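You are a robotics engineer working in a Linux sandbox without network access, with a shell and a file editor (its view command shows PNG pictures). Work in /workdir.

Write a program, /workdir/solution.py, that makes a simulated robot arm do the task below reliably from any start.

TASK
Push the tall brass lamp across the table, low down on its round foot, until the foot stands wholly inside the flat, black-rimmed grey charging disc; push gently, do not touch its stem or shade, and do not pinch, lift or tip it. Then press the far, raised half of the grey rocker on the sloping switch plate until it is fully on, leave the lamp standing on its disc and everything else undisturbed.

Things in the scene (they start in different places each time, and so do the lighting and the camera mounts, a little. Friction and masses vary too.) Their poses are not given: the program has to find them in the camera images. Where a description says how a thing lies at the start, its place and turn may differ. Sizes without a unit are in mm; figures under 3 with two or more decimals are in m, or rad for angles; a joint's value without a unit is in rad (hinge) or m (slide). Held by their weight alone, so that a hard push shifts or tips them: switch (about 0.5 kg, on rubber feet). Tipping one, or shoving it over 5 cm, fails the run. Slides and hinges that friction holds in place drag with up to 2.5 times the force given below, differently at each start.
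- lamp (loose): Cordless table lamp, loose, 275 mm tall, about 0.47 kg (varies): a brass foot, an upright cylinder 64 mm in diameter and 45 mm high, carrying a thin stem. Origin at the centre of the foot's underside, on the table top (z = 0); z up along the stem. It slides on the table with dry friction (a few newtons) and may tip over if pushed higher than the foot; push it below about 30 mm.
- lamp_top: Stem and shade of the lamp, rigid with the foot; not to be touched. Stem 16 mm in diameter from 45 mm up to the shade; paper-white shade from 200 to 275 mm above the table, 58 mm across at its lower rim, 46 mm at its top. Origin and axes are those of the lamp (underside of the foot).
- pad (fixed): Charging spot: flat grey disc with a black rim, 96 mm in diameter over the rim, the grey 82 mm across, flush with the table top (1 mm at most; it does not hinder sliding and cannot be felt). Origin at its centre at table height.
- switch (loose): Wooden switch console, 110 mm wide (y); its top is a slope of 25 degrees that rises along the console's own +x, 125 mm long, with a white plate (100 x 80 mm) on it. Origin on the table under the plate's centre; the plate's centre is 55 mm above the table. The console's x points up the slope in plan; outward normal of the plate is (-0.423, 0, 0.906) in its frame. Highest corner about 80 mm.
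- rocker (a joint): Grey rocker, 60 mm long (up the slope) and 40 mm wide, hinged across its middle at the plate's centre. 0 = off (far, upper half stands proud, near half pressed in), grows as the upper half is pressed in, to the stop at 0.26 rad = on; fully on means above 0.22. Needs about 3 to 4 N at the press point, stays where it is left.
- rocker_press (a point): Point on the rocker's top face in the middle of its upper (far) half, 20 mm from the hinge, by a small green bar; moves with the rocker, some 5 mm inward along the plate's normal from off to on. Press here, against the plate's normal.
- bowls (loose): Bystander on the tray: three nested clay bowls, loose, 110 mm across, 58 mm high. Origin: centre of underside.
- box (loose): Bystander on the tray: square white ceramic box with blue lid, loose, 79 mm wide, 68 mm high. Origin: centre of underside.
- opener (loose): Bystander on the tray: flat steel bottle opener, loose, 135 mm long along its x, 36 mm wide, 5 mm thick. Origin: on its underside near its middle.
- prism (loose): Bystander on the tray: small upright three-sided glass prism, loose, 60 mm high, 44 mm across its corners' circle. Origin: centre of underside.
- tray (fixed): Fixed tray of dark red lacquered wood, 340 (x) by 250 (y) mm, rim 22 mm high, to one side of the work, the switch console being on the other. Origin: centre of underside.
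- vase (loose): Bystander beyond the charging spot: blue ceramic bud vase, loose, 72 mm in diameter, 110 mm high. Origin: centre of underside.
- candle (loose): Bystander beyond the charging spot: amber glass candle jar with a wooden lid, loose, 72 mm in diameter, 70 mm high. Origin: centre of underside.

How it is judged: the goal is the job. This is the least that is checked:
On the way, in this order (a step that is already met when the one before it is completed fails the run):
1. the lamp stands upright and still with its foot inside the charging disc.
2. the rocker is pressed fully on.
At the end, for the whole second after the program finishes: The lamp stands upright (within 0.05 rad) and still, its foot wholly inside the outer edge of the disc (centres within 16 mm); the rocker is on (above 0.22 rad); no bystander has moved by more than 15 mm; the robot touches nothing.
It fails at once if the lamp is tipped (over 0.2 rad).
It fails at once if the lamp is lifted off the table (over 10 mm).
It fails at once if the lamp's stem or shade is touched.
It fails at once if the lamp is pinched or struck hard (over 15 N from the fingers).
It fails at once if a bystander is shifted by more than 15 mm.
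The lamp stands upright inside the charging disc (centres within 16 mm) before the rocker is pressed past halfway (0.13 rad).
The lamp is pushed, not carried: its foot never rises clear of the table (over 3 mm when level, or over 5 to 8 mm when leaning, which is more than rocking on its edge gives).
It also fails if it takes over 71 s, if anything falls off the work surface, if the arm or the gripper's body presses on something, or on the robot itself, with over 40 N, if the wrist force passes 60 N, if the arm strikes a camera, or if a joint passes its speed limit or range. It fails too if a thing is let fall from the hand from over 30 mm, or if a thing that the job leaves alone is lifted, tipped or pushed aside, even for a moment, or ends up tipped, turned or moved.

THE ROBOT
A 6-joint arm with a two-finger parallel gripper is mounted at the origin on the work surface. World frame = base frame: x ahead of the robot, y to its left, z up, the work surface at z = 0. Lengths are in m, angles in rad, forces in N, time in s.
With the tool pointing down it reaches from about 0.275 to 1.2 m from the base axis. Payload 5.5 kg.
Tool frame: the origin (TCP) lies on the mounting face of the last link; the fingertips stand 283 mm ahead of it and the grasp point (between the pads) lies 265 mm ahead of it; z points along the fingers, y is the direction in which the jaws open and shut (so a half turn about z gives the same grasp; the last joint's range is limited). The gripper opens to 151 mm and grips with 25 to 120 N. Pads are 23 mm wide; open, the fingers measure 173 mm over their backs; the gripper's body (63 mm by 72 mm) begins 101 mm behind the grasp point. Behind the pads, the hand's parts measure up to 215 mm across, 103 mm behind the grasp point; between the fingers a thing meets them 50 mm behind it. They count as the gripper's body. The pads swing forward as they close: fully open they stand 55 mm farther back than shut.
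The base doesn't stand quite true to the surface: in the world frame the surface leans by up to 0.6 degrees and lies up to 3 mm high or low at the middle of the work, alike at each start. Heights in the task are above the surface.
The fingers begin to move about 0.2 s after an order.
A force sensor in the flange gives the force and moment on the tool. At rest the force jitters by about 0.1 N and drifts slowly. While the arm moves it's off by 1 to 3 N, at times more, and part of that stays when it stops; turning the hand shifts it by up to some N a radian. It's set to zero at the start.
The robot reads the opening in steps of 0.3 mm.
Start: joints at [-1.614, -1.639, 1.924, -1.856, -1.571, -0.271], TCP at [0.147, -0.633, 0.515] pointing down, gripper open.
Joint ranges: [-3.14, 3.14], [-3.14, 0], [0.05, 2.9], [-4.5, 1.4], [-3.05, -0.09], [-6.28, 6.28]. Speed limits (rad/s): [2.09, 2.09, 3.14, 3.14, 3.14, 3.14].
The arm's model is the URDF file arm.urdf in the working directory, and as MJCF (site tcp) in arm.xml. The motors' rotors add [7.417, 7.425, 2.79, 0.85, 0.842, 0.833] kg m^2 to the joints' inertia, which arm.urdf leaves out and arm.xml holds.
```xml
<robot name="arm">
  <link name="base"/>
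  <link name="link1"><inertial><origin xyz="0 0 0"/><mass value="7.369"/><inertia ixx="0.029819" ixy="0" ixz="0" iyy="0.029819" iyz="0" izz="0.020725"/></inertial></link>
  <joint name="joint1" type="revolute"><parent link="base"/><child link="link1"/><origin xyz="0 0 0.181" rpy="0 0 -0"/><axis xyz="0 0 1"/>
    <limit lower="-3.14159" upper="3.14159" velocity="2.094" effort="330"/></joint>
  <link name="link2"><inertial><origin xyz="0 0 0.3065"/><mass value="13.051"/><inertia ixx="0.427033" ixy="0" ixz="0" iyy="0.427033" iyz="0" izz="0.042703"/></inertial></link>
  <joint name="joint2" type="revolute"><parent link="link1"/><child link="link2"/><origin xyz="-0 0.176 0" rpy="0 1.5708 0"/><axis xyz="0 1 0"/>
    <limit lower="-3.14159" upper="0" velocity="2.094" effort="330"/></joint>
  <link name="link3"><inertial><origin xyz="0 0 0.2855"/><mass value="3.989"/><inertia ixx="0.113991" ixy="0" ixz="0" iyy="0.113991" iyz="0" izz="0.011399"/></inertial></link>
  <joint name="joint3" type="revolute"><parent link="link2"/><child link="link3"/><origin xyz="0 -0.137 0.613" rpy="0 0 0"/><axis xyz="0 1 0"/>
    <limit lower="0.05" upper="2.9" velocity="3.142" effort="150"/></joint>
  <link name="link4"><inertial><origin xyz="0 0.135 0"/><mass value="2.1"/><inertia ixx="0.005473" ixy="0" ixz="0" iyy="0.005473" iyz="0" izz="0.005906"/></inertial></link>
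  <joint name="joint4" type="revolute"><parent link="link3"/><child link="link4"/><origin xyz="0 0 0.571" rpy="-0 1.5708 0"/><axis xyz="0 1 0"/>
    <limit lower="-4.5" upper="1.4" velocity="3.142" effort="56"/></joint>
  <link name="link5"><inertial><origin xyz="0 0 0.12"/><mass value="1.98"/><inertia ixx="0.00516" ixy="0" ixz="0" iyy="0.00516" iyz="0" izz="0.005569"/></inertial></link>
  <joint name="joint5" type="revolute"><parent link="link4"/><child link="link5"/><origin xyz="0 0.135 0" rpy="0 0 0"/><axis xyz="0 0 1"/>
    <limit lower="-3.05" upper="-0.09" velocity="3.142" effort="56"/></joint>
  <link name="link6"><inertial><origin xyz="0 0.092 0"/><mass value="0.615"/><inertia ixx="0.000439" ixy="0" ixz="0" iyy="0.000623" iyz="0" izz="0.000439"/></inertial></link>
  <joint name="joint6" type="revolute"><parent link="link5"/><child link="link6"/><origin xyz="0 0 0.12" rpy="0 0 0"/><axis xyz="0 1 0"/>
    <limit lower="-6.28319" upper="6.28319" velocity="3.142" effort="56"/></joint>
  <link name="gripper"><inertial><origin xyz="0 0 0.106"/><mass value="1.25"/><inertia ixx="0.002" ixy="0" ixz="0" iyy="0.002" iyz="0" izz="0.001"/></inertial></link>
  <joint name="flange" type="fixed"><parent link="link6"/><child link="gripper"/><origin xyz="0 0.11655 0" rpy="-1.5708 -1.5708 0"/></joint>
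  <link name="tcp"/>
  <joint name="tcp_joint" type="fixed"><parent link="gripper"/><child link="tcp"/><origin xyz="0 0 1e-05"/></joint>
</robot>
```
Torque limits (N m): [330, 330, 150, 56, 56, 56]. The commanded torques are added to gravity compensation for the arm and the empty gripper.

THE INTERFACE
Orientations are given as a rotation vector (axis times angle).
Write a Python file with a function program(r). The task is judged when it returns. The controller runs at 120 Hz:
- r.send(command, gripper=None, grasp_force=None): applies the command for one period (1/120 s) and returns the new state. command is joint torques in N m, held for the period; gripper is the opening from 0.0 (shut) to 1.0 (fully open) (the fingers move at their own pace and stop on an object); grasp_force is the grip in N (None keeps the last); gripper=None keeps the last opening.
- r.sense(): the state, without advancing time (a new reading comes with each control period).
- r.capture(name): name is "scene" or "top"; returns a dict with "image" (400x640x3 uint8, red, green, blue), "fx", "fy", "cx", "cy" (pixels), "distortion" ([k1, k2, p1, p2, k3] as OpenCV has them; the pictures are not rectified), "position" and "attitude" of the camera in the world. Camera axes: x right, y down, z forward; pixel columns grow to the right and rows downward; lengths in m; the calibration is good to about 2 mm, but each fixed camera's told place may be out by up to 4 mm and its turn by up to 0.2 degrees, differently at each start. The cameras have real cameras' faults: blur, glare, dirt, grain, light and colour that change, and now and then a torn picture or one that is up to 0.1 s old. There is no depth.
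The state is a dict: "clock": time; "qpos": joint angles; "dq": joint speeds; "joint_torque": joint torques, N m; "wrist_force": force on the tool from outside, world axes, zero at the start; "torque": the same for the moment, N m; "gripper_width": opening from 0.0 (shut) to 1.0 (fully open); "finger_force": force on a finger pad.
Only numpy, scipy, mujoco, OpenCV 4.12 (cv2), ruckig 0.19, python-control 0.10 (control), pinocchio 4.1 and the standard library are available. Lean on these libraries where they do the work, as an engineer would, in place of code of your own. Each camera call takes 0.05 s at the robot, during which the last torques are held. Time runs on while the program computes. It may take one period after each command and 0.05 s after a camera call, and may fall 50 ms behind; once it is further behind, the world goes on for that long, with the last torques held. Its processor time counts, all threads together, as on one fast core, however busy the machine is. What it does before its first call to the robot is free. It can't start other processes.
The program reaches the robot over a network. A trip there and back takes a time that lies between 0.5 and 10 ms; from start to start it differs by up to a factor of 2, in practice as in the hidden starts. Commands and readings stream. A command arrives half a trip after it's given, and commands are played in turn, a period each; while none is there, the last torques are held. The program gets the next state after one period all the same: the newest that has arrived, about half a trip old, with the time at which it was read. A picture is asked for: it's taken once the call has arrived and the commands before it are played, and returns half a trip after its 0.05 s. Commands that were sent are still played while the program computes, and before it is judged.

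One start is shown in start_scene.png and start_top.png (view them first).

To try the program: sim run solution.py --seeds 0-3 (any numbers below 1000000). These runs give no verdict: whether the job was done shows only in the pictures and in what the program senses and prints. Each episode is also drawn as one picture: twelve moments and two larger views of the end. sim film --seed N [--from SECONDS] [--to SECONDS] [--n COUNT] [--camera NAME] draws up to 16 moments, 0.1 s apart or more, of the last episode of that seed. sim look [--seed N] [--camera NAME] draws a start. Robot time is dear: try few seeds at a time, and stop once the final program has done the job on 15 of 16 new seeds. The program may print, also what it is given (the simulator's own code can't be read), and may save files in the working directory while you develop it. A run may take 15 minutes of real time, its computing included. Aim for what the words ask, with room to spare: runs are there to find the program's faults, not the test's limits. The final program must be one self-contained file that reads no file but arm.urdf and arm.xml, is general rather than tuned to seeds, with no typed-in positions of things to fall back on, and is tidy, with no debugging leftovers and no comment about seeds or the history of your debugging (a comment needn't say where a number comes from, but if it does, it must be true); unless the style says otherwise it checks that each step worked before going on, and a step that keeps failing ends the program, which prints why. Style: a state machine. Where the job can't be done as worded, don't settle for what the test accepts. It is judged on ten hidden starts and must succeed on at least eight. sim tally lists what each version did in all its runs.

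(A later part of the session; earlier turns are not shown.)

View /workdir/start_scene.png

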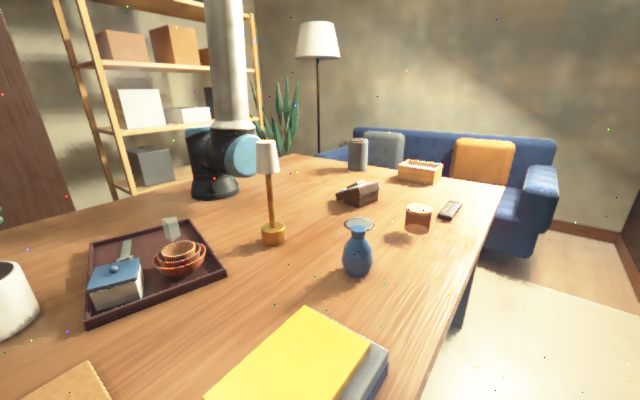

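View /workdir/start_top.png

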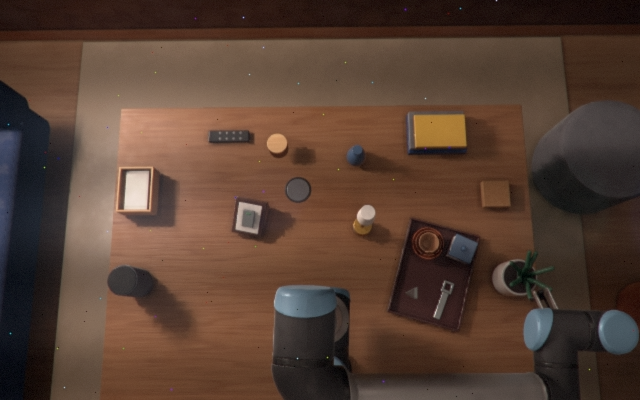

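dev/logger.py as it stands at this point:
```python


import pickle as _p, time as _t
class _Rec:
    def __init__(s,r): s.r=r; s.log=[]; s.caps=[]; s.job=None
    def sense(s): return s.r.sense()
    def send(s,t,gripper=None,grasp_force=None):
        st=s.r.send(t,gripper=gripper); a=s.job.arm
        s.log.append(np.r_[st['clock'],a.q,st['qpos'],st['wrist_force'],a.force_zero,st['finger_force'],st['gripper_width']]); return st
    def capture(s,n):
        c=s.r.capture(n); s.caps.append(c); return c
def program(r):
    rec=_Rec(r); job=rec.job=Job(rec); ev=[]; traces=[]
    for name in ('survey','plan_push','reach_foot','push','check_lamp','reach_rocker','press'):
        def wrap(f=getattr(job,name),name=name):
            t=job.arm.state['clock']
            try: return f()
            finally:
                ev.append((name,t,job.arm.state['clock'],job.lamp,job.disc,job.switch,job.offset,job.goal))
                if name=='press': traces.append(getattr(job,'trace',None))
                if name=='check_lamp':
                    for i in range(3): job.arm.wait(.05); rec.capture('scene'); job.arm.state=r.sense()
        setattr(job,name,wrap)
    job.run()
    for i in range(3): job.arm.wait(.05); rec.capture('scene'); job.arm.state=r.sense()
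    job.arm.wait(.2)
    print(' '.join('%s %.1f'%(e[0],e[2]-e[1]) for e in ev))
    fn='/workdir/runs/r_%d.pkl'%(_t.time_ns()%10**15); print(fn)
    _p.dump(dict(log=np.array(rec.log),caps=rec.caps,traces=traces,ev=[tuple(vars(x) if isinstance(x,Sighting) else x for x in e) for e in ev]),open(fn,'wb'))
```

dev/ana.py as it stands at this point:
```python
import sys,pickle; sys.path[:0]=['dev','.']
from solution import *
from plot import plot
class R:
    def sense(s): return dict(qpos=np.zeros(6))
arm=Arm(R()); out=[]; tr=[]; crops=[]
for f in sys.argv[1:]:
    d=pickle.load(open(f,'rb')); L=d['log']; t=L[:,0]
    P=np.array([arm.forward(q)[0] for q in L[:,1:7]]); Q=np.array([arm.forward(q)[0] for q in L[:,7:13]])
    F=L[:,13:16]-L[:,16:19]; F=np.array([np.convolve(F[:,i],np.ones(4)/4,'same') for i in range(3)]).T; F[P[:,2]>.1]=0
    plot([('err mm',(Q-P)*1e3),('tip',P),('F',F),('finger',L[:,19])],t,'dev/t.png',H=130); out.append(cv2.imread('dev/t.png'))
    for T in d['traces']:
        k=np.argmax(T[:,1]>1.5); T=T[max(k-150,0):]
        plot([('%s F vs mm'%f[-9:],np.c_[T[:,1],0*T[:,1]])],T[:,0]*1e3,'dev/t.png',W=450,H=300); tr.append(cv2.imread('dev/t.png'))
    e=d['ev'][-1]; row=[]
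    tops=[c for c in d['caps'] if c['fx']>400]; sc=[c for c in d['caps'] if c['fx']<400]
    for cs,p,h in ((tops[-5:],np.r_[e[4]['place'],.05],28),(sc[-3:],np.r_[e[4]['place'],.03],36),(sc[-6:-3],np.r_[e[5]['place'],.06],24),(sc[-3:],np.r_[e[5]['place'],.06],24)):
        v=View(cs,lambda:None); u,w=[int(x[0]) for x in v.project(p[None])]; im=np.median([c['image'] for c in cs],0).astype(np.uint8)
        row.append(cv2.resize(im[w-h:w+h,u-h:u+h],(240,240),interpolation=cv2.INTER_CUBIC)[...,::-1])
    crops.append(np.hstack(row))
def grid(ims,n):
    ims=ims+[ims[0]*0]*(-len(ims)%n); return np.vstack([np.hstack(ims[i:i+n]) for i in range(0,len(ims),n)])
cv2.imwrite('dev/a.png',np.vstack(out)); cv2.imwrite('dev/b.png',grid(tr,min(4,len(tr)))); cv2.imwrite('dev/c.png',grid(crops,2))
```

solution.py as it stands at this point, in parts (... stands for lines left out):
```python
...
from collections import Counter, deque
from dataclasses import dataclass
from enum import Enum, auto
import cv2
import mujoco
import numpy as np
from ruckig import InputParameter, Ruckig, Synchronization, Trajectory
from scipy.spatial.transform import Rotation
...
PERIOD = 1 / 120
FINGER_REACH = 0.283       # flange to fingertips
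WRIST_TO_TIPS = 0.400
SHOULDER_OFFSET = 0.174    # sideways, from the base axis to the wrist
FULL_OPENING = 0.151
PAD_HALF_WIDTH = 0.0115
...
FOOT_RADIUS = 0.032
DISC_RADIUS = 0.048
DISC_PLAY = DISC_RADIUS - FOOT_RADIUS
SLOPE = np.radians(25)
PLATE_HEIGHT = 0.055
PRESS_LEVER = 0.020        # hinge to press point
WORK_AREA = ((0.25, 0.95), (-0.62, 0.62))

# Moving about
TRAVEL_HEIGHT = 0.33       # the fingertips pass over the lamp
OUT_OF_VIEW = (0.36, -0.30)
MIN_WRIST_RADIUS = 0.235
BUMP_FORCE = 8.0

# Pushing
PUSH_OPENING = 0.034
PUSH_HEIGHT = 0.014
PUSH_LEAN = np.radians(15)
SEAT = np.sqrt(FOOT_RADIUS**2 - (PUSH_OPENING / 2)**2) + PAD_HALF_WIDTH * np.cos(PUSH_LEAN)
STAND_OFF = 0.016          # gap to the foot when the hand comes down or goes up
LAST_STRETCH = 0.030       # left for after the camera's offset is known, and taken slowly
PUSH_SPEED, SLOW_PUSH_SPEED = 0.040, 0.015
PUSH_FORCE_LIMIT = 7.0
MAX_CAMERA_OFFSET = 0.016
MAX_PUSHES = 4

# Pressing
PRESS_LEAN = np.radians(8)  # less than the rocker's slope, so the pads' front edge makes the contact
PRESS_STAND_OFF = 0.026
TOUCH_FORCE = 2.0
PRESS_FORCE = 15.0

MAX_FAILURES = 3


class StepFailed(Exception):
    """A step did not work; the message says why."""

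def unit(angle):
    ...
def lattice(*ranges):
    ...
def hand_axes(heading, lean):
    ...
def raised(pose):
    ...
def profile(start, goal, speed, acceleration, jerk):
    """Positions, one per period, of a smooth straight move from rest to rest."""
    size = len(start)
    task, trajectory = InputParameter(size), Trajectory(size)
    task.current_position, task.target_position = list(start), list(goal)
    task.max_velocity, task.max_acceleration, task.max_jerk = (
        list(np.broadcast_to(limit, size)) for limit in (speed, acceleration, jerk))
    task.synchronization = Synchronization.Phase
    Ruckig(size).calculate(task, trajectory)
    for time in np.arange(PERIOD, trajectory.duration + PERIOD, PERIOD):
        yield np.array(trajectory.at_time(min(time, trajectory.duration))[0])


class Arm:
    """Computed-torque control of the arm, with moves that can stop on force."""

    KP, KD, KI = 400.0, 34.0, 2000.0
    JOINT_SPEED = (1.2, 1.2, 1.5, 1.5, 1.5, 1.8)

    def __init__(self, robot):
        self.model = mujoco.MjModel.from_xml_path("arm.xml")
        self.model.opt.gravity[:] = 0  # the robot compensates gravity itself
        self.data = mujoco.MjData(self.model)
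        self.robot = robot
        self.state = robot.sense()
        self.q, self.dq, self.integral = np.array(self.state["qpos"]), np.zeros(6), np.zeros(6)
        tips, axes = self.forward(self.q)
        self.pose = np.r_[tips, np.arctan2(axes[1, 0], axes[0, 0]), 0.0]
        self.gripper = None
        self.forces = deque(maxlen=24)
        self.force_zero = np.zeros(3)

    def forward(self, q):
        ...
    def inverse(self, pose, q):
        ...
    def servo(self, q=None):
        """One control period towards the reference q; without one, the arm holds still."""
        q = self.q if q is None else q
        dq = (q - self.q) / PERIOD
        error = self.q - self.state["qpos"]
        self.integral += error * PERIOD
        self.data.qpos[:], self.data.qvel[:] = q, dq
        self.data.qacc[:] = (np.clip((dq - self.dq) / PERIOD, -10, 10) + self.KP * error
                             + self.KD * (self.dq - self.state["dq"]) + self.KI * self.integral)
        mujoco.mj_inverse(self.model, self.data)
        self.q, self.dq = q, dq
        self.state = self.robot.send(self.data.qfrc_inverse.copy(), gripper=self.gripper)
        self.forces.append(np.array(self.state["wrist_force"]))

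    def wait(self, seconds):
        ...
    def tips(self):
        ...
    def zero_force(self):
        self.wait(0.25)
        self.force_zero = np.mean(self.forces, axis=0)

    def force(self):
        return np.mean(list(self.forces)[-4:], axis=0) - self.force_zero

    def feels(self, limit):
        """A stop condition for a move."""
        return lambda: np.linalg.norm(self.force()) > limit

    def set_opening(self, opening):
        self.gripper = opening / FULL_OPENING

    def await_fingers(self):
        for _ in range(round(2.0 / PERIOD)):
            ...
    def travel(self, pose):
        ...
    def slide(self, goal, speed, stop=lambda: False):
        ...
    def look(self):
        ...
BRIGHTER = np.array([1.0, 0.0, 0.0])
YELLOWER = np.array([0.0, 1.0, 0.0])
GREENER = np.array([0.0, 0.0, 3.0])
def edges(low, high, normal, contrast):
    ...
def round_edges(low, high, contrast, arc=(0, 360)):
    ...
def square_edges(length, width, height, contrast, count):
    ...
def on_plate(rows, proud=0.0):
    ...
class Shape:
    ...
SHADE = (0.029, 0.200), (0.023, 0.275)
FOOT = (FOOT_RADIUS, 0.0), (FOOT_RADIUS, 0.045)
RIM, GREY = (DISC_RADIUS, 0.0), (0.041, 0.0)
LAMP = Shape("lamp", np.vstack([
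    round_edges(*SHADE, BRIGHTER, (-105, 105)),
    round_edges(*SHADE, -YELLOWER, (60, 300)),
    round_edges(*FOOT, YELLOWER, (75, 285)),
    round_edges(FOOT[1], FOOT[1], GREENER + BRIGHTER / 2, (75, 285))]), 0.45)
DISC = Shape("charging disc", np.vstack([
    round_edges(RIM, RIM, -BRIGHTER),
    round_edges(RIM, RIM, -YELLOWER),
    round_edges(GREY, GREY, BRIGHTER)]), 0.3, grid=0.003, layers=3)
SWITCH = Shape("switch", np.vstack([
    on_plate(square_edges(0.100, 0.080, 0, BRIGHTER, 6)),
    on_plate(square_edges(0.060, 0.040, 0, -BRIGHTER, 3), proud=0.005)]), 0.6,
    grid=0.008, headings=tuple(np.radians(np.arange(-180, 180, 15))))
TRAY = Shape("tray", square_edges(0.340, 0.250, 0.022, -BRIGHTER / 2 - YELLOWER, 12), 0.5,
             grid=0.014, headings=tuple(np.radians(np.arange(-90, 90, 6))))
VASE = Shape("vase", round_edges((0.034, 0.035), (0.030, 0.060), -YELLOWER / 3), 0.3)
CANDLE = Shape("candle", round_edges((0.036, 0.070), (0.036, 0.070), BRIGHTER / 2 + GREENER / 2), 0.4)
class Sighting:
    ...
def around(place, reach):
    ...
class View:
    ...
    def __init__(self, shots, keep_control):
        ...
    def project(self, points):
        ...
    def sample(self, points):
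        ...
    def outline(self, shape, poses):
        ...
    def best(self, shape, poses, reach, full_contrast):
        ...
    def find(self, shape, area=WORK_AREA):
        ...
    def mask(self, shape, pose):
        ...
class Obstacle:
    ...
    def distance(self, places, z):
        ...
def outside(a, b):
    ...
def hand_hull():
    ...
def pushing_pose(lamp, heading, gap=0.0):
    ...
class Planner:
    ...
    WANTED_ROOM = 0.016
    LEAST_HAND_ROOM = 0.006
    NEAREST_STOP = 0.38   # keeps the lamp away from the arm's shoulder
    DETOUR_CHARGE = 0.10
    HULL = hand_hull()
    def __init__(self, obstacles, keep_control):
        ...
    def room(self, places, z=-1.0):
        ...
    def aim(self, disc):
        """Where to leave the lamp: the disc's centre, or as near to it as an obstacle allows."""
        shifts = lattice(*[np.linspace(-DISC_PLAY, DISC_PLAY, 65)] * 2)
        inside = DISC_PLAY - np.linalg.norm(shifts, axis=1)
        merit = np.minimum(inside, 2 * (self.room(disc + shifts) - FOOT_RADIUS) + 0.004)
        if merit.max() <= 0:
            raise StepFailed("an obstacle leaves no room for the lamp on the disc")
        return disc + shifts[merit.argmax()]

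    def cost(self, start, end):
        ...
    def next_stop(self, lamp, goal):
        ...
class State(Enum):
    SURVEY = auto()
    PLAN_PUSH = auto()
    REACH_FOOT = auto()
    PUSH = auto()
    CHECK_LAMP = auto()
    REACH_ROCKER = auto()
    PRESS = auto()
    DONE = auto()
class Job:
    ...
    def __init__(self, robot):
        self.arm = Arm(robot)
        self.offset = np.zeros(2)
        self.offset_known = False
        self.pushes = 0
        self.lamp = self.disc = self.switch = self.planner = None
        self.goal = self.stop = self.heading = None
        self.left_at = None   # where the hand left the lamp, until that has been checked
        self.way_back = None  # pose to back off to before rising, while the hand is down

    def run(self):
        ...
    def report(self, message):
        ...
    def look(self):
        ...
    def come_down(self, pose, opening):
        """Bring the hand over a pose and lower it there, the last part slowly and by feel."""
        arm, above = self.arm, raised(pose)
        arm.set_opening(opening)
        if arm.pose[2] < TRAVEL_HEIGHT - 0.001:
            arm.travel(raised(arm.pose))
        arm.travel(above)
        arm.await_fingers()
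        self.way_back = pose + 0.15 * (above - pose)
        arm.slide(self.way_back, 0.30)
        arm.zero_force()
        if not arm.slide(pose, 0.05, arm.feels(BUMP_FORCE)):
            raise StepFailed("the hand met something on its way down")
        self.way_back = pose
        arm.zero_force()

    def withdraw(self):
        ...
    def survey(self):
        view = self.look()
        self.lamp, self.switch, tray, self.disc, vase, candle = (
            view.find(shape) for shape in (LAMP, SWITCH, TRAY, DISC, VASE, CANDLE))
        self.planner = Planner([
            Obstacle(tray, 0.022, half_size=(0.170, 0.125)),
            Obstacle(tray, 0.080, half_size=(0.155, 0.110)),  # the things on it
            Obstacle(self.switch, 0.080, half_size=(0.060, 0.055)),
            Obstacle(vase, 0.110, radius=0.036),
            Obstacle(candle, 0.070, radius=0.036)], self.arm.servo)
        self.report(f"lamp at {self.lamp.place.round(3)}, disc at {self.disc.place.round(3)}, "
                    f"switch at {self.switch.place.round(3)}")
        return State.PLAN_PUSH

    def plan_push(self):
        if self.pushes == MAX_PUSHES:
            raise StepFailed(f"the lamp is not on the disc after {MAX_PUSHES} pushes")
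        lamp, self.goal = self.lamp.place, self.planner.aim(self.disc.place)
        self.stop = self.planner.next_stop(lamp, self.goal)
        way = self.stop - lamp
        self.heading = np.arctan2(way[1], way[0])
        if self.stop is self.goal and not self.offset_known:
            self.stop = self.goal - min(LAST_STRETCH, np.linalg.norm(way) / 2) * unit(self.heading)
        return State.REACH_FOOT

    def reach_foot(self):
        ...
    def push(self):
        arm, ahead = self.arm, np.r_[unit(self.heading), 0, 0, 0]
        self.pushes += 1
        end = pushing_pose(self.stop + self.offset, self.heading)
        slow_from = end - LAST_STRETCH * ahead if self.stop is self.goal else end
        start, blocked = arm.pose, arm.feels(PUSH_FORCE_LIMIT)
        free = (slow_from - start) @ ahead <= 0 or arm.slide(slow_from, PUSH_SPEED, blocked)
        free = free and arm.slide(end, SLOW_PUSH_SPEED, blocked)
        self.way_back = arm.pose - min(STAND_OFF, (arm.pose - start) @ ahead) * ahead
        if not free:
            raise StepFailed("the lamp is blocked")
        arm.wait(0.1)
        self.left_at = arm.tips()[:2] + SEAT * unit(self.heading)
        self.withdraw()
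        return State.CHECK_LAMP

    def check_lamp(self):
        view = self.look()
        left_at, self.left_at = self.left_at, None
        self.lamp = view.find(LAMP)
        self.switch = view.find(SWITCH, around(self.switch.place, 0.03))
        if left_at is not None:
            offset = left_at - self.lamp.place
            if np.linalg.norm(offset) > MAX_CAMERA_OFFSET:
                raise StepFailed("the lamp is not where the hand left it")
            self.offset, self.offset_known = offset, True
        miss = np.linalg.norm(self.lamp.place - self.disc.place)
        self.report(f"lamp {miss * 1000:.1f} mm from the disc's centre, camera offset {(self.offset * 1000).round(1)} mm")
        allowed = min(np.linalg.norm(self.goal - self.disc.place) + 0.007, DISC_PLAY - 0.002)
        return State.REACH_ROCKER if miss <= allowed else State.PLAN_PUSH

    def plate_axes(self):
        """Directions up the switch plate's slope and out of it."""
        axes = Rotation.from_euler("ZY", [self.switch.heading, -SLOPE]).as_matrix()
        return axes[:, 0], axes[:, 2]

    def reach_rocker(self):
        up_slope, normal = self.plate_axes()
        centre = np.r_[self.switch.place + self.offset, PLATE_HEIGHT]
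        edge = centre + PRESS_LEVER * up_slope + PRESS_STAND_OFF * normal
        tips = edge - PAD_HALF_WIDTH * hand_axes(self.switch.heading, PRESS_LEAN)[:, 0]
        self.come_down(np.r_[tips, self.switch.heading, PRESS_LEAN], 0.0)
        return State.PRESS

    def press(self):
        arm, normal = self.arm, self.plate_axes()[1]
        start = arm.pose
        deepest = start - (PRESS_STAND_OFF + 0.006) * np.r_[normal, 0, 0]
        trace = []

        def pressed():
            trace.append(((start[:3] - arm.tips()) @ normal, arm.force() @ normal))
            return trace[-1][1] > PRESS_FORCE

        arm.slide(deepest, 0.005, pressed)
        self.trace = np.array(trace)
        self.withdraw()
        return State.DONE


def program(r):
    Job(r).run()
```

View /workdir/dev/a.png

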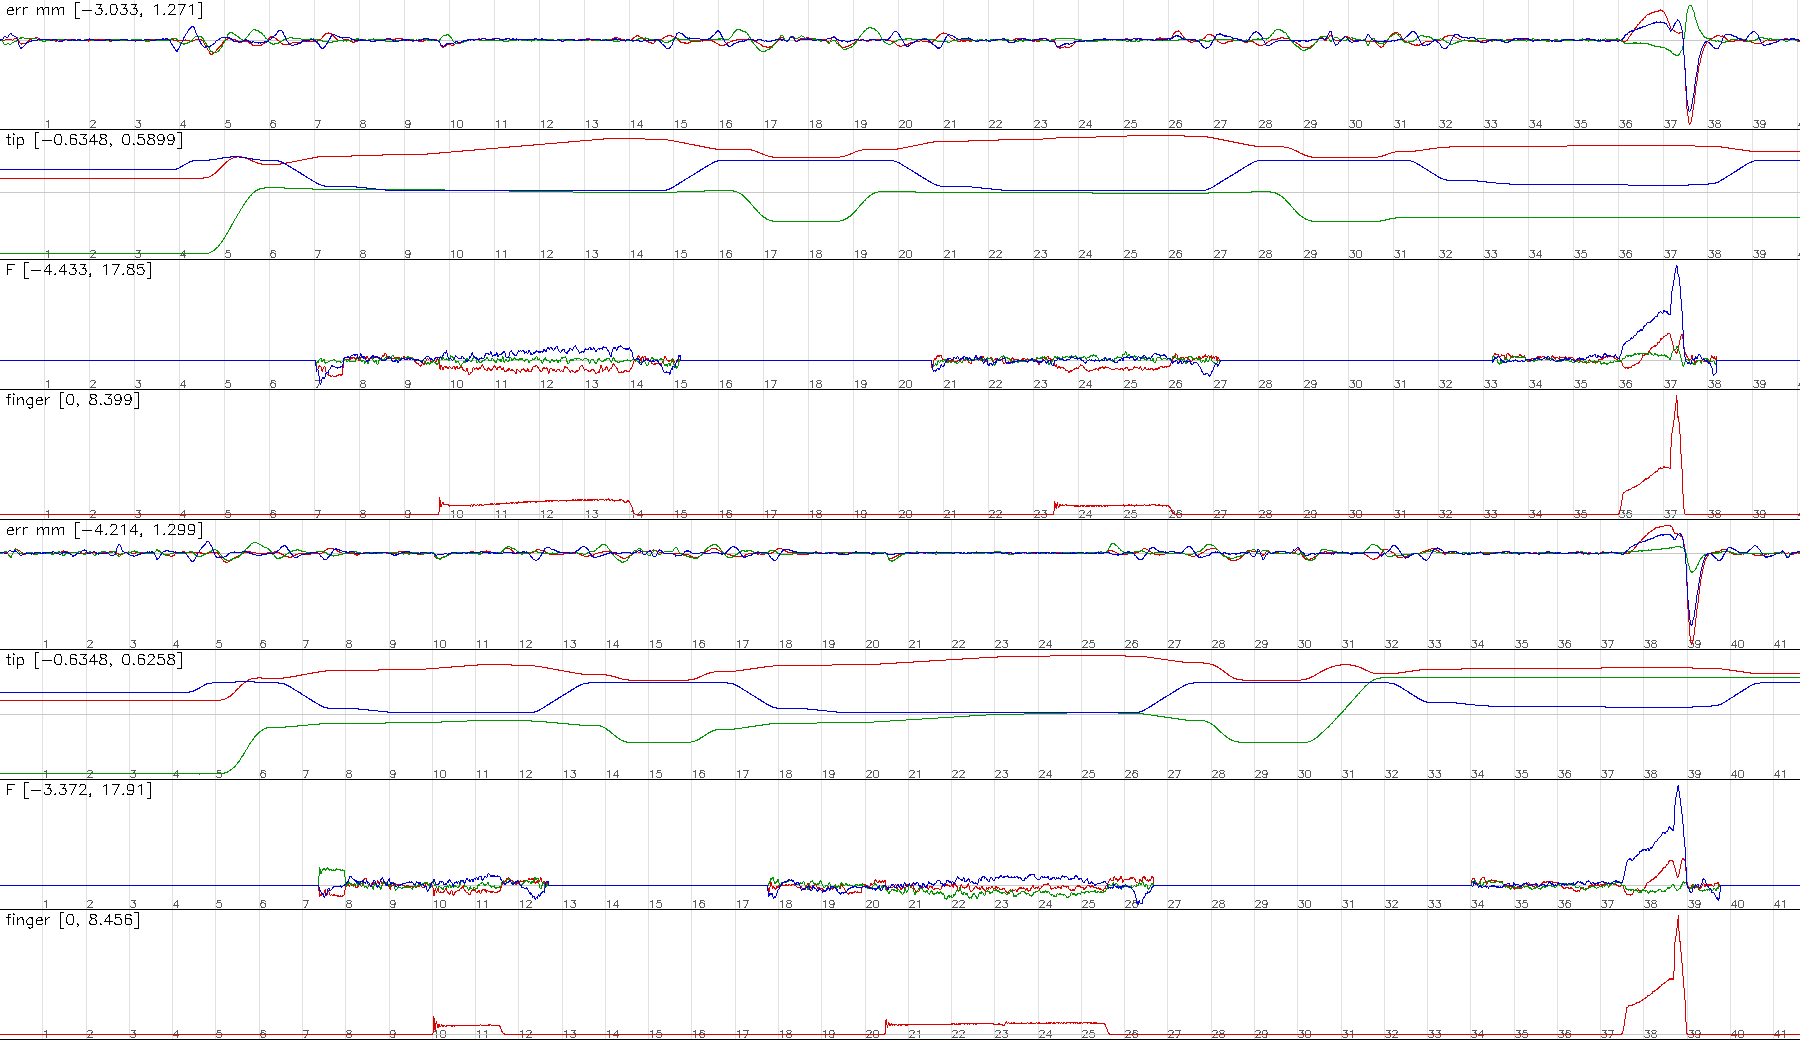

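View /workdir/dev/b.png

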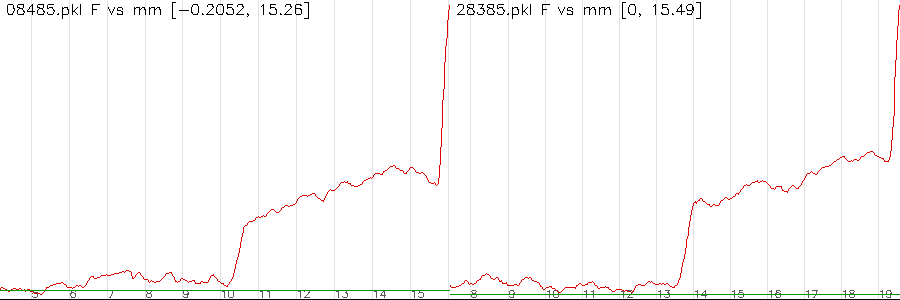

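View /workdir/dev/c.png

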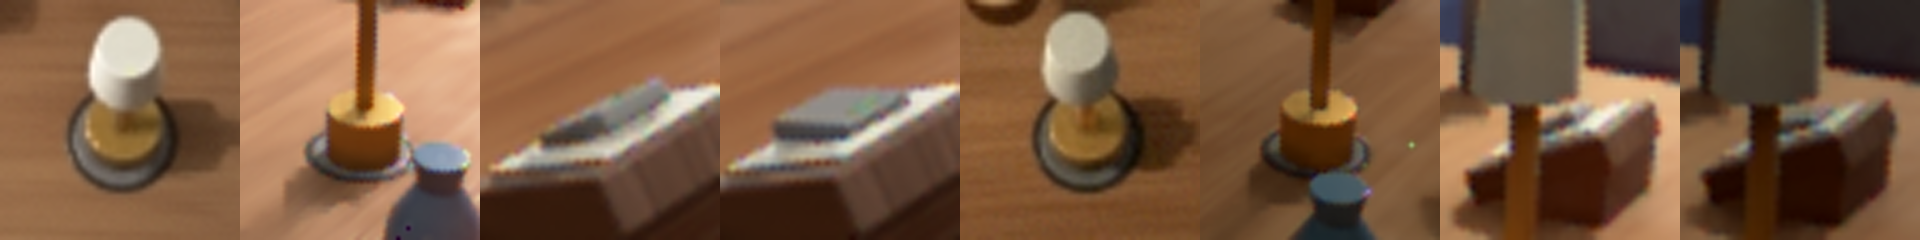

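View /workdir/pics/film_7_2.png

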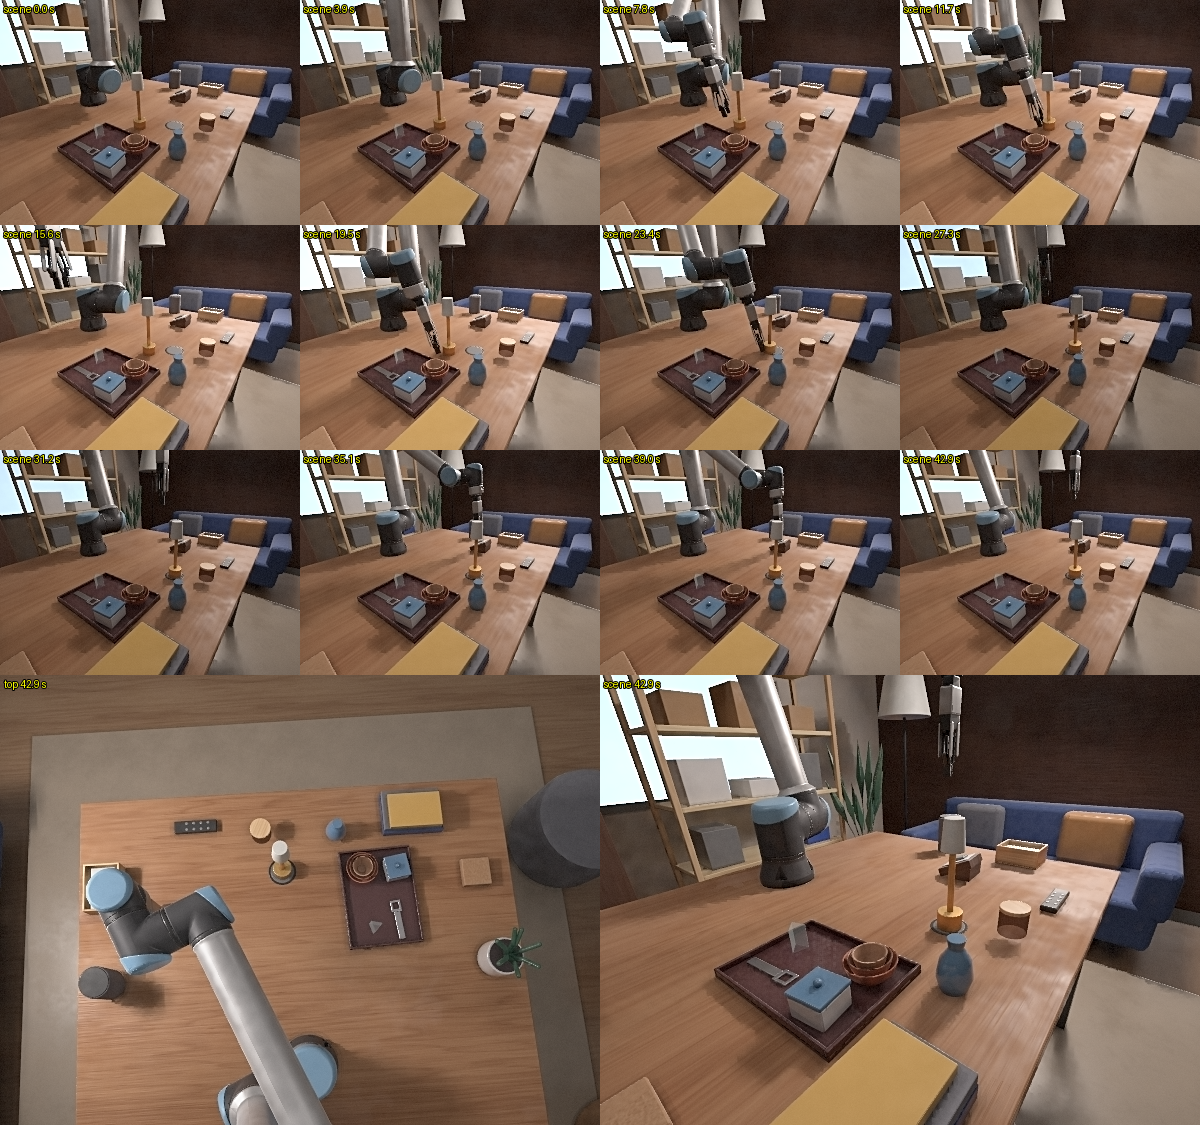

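```bash
cd /workdir; python - <<'E'
s=open('solution.py').read()
def rep(a,b):
    global s
    assert s.count(a)==1,a
    s=s.replace(a,b)
rep("KP, KD, KI = 400.0, 34.0, 2000.0","KP, KD = 400.0, 34.0")
rep('self.q, self.dq, self.integral = np.array(self.state["qpos"]), np.zeros(6), np.zeros(6)','self.q, self.dq = np.array(self.state["qpos"]), np.zeros(6)')
rep('''        error = self.q - self.state["qpos"]
        self.integral += error * PERIOD
''','')
rep('''np.clip((dq - self.dq) / PERIOD, -10, 10) + self.KP * error
                             + self.KD * (self.dq - self.state["dq"]) + self.KI * self.integral)''','''np.clip((dq - self.dq) / PERIOD, -10, 10)
                             + self.KP * (self.q - self.state["qpos"]) + self.KD * (self.dq - self.state["dq"]))''')
rep('''    def feels(self, limit):
        """A stop condition for a move."""
        return lambda: np.linalg.norm(self.force()) > limit
''','''    def resisted(self):
        """Whether the hand meets more than a sliding lamp's resistance."""
        return self.state["finger_force"] > PAD_FORCE_LIMIT or np.linalg.norm(self.force()) > WRIST_FORCE_LIMIT
''')
rep("BUMP_FORCE = 8.0\n","PAD_FORCE_LIMIT = 4.0\nWRIST_FORCE_LIMIT = 9.0\n")
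rep("PUSH_FORCE_LIMIT = 7.0\n","")
rep("arm.feels(BUMP_FORCE)","arm.resisted")
rep('''PRESS_STAND_OFF = 0.026
TOUCH_FORCE = 2.0
PRESS_FORCE = 15.0
''','''PRESS_STAND_OFF = 0.029     # from the plate
PRESS_SPEED = 0.006
TOUCH_FORCE = 2.5
LEAST_TRAVEL = 0.0035       # of the rocker's 5 mm or so
STOP_RISE, STOP_GIVE = 5.0, 0.0005  # the end stop shows as this much more force within this much travel
PRESS_FORCE_LIMIT = 22.0
''')
rep('''        if merit.max() <= 0:
            raise StepFailed("an obstacle leaves no room for the lamp on the disc")
        return disc + shifts[merit.argmax()]''','''        return disc + shifts[np.where(inside >= 0.003, merit, -np.inf).argmax()]''')
rep('''        self.goal = self.stop = self.heading = None
''','''        self.goal = self.stop = self.heading = None
        self.last_push = False
''')
rep('''f"switch at {self.switch.place.round(3)}")
        return State.PLAN_PUSH
''','''f"switch at {self.switch.place.round(3)}")
        self.goal = self.planner.aim(self.disc.place)
        return self.judge_lamp()

    def judge_lamp(self):
        """Go on to the rocker only if the foot is as well inside the disc as the room there allows."""
        miss, least_miss = np.linalg.norm(np.array([self.lamp.place, self.goal]) - self.disc.place, axis=1)
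        self.report(f"lamp {miss * 1000:.1f} mm from the disc's centre")
        return State.REACH_ROCKER if miss <= min(least_miss + 0.007, DISC_PLAY - 0.001) else State.PLAN_PUSH
''')
rep('''        lamp, self.goal = self.lamp.place, self.planner.aim(self.disc.place)
        self.stop = self.planner.next_stop(lamp, self.goal)
        way = self.stop - lamp
        self.heading = np.arctan2(way[1], way[0])
        if self.stop is self.goal and not self.offset_known:
''','''        self.stop = self.planner.next_stop(self.lamp.place, self.goal)
        way = self.stop - self.lamp.place
        self.heading = np.arctan2(way[1], way[0])
        direct = np.array_equal(self.stop, self.goal)
        self.last_push = direct and self.offset_known
        if direct and not self.offset_known:
''')
rep('''        slow_from = end - LAST_STRETCH * ahead if self.stop is self.goal else end
        start, blocked = arm.pose, arm.feels(PUSH_FORCE_LIMIT)
        free = (slow_from - start) @ ahead <= 0 or arm.slide(slow_from, PUSH_SPEED, blocked)
        free = free and arm.slide(end, SLOW_PUSH_SPEED, blocked)
''','''        start, slow_from = arm.pose, end - LAST_STRETCH * ahead if self.last_push else end
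        free = (slow_from - start) @ ahead <= 0 or arm.slide(slow_from, PUSH_SPEED, arm.resisted)
        free = free and arm.slide(end, SLOW_PUSH_SPEED, arm.resisted)
''')
a=s.index("        miss = np.linalg.norm(self.lamp.place - self.disc.place)"); b=s.index("    def plate_axes")
s=s[:a]+"        return self.judge_lamp()\n\n"+s[b:]
a=s.index("    def press(self)"); b=s.index("def program")
s=s[:a]+'''    def press(self):
        """Press against the plate's normal until the rocker has given way and then met its end stop."""
        arm, normal = self.arm, self.plate_axes()[1]
        felt = []  # (depth, force) while in contact

        def at_end_stop():
            depth, force = np.array(felt).T
            rise = force[-1] - force[depth >= depth[-1] - STOP_GIVE].min()
            return depth[-1] - depth[0] > LEAST_TRAVEL and rise > STOP_RISE

        def finished():
            force = arm.force() @ normal
            if force < TOUCH_FORCE and arm.state["finger_force"] < TOUCH_FORCE / 2:
                felt.clear()
                return False
            felt.append((-arm.tips() @ normal, force))
            return at_end_stop() or np.linalg.norm(arm.force()) > PRESS_FORCE_LIMIT

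        arm.slide(arm.pose - (PRESS_STAND_OFF + 0.008) * np.r_[normal, 0, 0], PRESS_SPEED, finished)
        if not felt:
            raise StepFailed("the fingers did not meet the rocker")
        outcome = f"{(felt[-1][0] - felt[0][0]) * 1000:.1f} mm of travel, {felt[-1][1]:.0f} N"
        if not at_end_stop():
            raise StepFailed(f"the rocker did not go through to its end stop ({outcome})")
        self.withdraw()
        self.report(f"rocker on, at its end stop ({outcome})")
        return State.DONE


'''+s[b:]
open('solution.py','w').write(s)
l=open('dev/logger.py').read()
l=l.replace("                if name=='press': traces.append(getattr(job,'trace',None))\n","""                if name=='press':
                    L=np.array([x for x in rec.log if x[0]>t]); traces.append((L,job.plate_axes()[1]))
""").replace("    fn='/workdir","    print('offsets',[(e[6]*1e3).round(1).tolist() for e in ev if e[0]=='check_lamp'],'max pad in push',[round(max(x[19] for x in rec.log if e[1]<=x[0]<=e[2]),2) for e in ev if e[0] in ('push','reach_foot')])\n    fn='/workdir")
open('dev/logger.py','w').write(l)
l=open('dev/ana.py').read()
l=l.replace("    for T in d['traces']:\n","    for Lp,n in d['traces']:\n        T=np.c_[[.1-(arm.forward(q)[0]-arm.forward(Lp[0,7:13])[0])@n-.1 for q in Lp[:,7:13]],(Lp[:,13:16]-Lp[:,16:19])@n]; T=T[:T[:,0].argmax()+1]\n")
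open('dev/ana.py','w').write(l)
E
mkdir -p old; mv runs/* old/; cat solution.py dev/logger.py > dev/logged.py; sim run dev/logged.py --seeds 22,28,30,38
```

```text
seed 22: ran (21.97 s, 0.65 s of it while the program computed)
  peaks (forces smoothed over 0.04 s; joint_speed as a share of its limit): {'wrist_N': 4.07, 'joint_speed': 0.57}
  printed:
      4.4 s  lamp at [0.528 0.069], disc at [0.642 0.098], switch at [ 0.5   -0.414]
      4.4 s  lamp 117.7 mm from the disc's centre
     17.5 s  CHECK_LAMP failed: cannot find the switch (best match 0.55)
     18.7 s  CHECK_LAMP failed: cannot find the switch (best match 0.58)
     19.9 s  CHECK_LAMP failed: cannot find the switch (best match 0.56)
     19.9 s  giving up, as CHECK_LAMP keeps failing: cannot find the switch (best match 0.56)
    survey 4.4 plan_push 0.0 reach_foot 5.6 push 5.0 check_lamp 2.2 check_lamp 0.9 check_lamp 0.9
    offsets [[0.0, 0.0], [0.0, 0.0], [0.0, 0.0]] max pad in push [np.float64(0.0), np.float64(1.07)]
    /workdir/runs/r_218808240075677.pkl
seed 28: ran (59.86 s)
  peaks (forces smoothed over 0.04 s; joint_speed as a share of its limit): {'wrist_N': 12.11, 'joint_speed': 0.58}
  printed:
      3.8 s  lamp at [0.428 0.155], disc at [ 0.62  -0.029], switch at [0.421 0.274]
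      3.8 s  lamp 266.0 mm from the disc's centre
     18.9 s  lamp 198.0 mm from the disc's centre
     32.7 s  lamp 98.9 mm from the disc's centre
     46.9 s  lamp 1.3 mm from the disc's centre
     57.7 s  rocker on, at its end stop (6.2 mm of travel, 12 N)
    survey 3.8 plan_push 0.5 reach_foot 5.8 push 6.5 check_lamp 2.3 plan_push 0.0 reach_foot 5.5 push 5.6 check_lamp 2.4 plan_push 0.0 reach_foot 4.7 push 6.9 check_lamp 2.3 reach_rocker 4.4 press 6.1
    offsets [[5.6, -5.5], [4.7, -7.5], [3.6, -6.9]] max pad in push [np.float64(0.0), np.float64(1.11), np.float64(0.0), np.float64(0.85), np.float64(0.0), np.float64(0.84)]
    /workdir/runs/r_218933325554992.pkl
seed 30: ran (25.35 s)
  peaks (forces smoothed over 0.04 s; joint_speed as a share of its limit): {'wrist_N': 3.22, 'joint_speed': 0.57}
  printed:
      3.8 s  lamp at [ 0.415 -0.091], disc at [0.655 0.075], switch at [ 0.434 -0.411]
      3.8 s  lamp 292.1 mm from the disc's centre
     20.9 s  CHECK_LAMP failed: cannot find the switch (best match 0.29)
     22.1 s  CHECK_LAMP failed: cannot find the switch (best match 0.29)
     23.2 s  CHECK_LAMP failed: cannot find the switch (best match 0.25)
     23.2 s  giving up, as CHECK_LAMP keeps failing: cannot find the switch (best match 0.25)
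    survey 3.8 plan_push 0.0 reach_foot 5.5 push 9.3 check_lamp 2.0 check_lamp 0.8 check_lamp 0.9
    offsets [[0.0, 0.0], [0.0, 0.0], [0.0, 0.0]] max pad in push [np.float64(0.0), np.float64(1.2)]
    /workdir/runs/r_218816423982159.pkl
seed 38: ran (48.38 s, 0.2 s of it while the program computed)
  peaks (forces smoothed over 0.04 s; joint_speed as a share of its limit): {'wrist_N': 9.63, 'joint_speed': 0.57}
  printed:
      4.0 s  lamp at [ 0.418 -0.068], disc at [ 0.668 -0.09 ], switch at [0.363 0.397]
      4.0 s  lamp 250.6 mm from the disc's centre
     20.9 s  lamp 64.9 mm from the disc's centre
     35.1 s  lamp 4.8 mm from the disc's centre
     46.3 s  rocker on, at its end stop (6.5 mm of travel, 11 N)
    survey 4.0 plan_push 0.1 reach_foot 5.2 push 9.6 check_lamp 2.0 plan_push 0.0 reach_foot 5.6 push 6.1 check_lamp 2.2 reach_rocker 4.7 press 6.2
    offsets [[0.5, -2.5], [-0.9, -3.4]] max pad in push [np.float64(0.0), np.float64(0.98), np.float64(0.0), np.float64(0.86)]
    /workdir/runs/r_218889086775728.pkl
seed 22 drawn, picture: /workdir/pics/film_11_22.png
seed 28 drawn, picture: /workdir/pics/film_11_28.png
seed 30 drawn, picture: /workdir/pics/film_11_30.png
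seed 38 drawn, picture: /workdir/pics/film_11_38.png
4 run
```

View /workdir/pics/film_11_30.png

```bash
cd /workdir; python dev/ana.py runs/r_218933325554992.pkl runs/r_218889086775728.pkl; python - <<'E'
import cv2,numpy as np
a,b,c=[cv2.imread(f'/workdir/dev/{x}.png') for x in 'abc']
W=1920; cv2.imwrite('/workdir/dev/t.png',np.vstack([cv2.copyMakeBorder(i,0,0,0,W-i.shape[1],0) for i in (a,b,c)]))
E
```

View /workdir/dev/t.png

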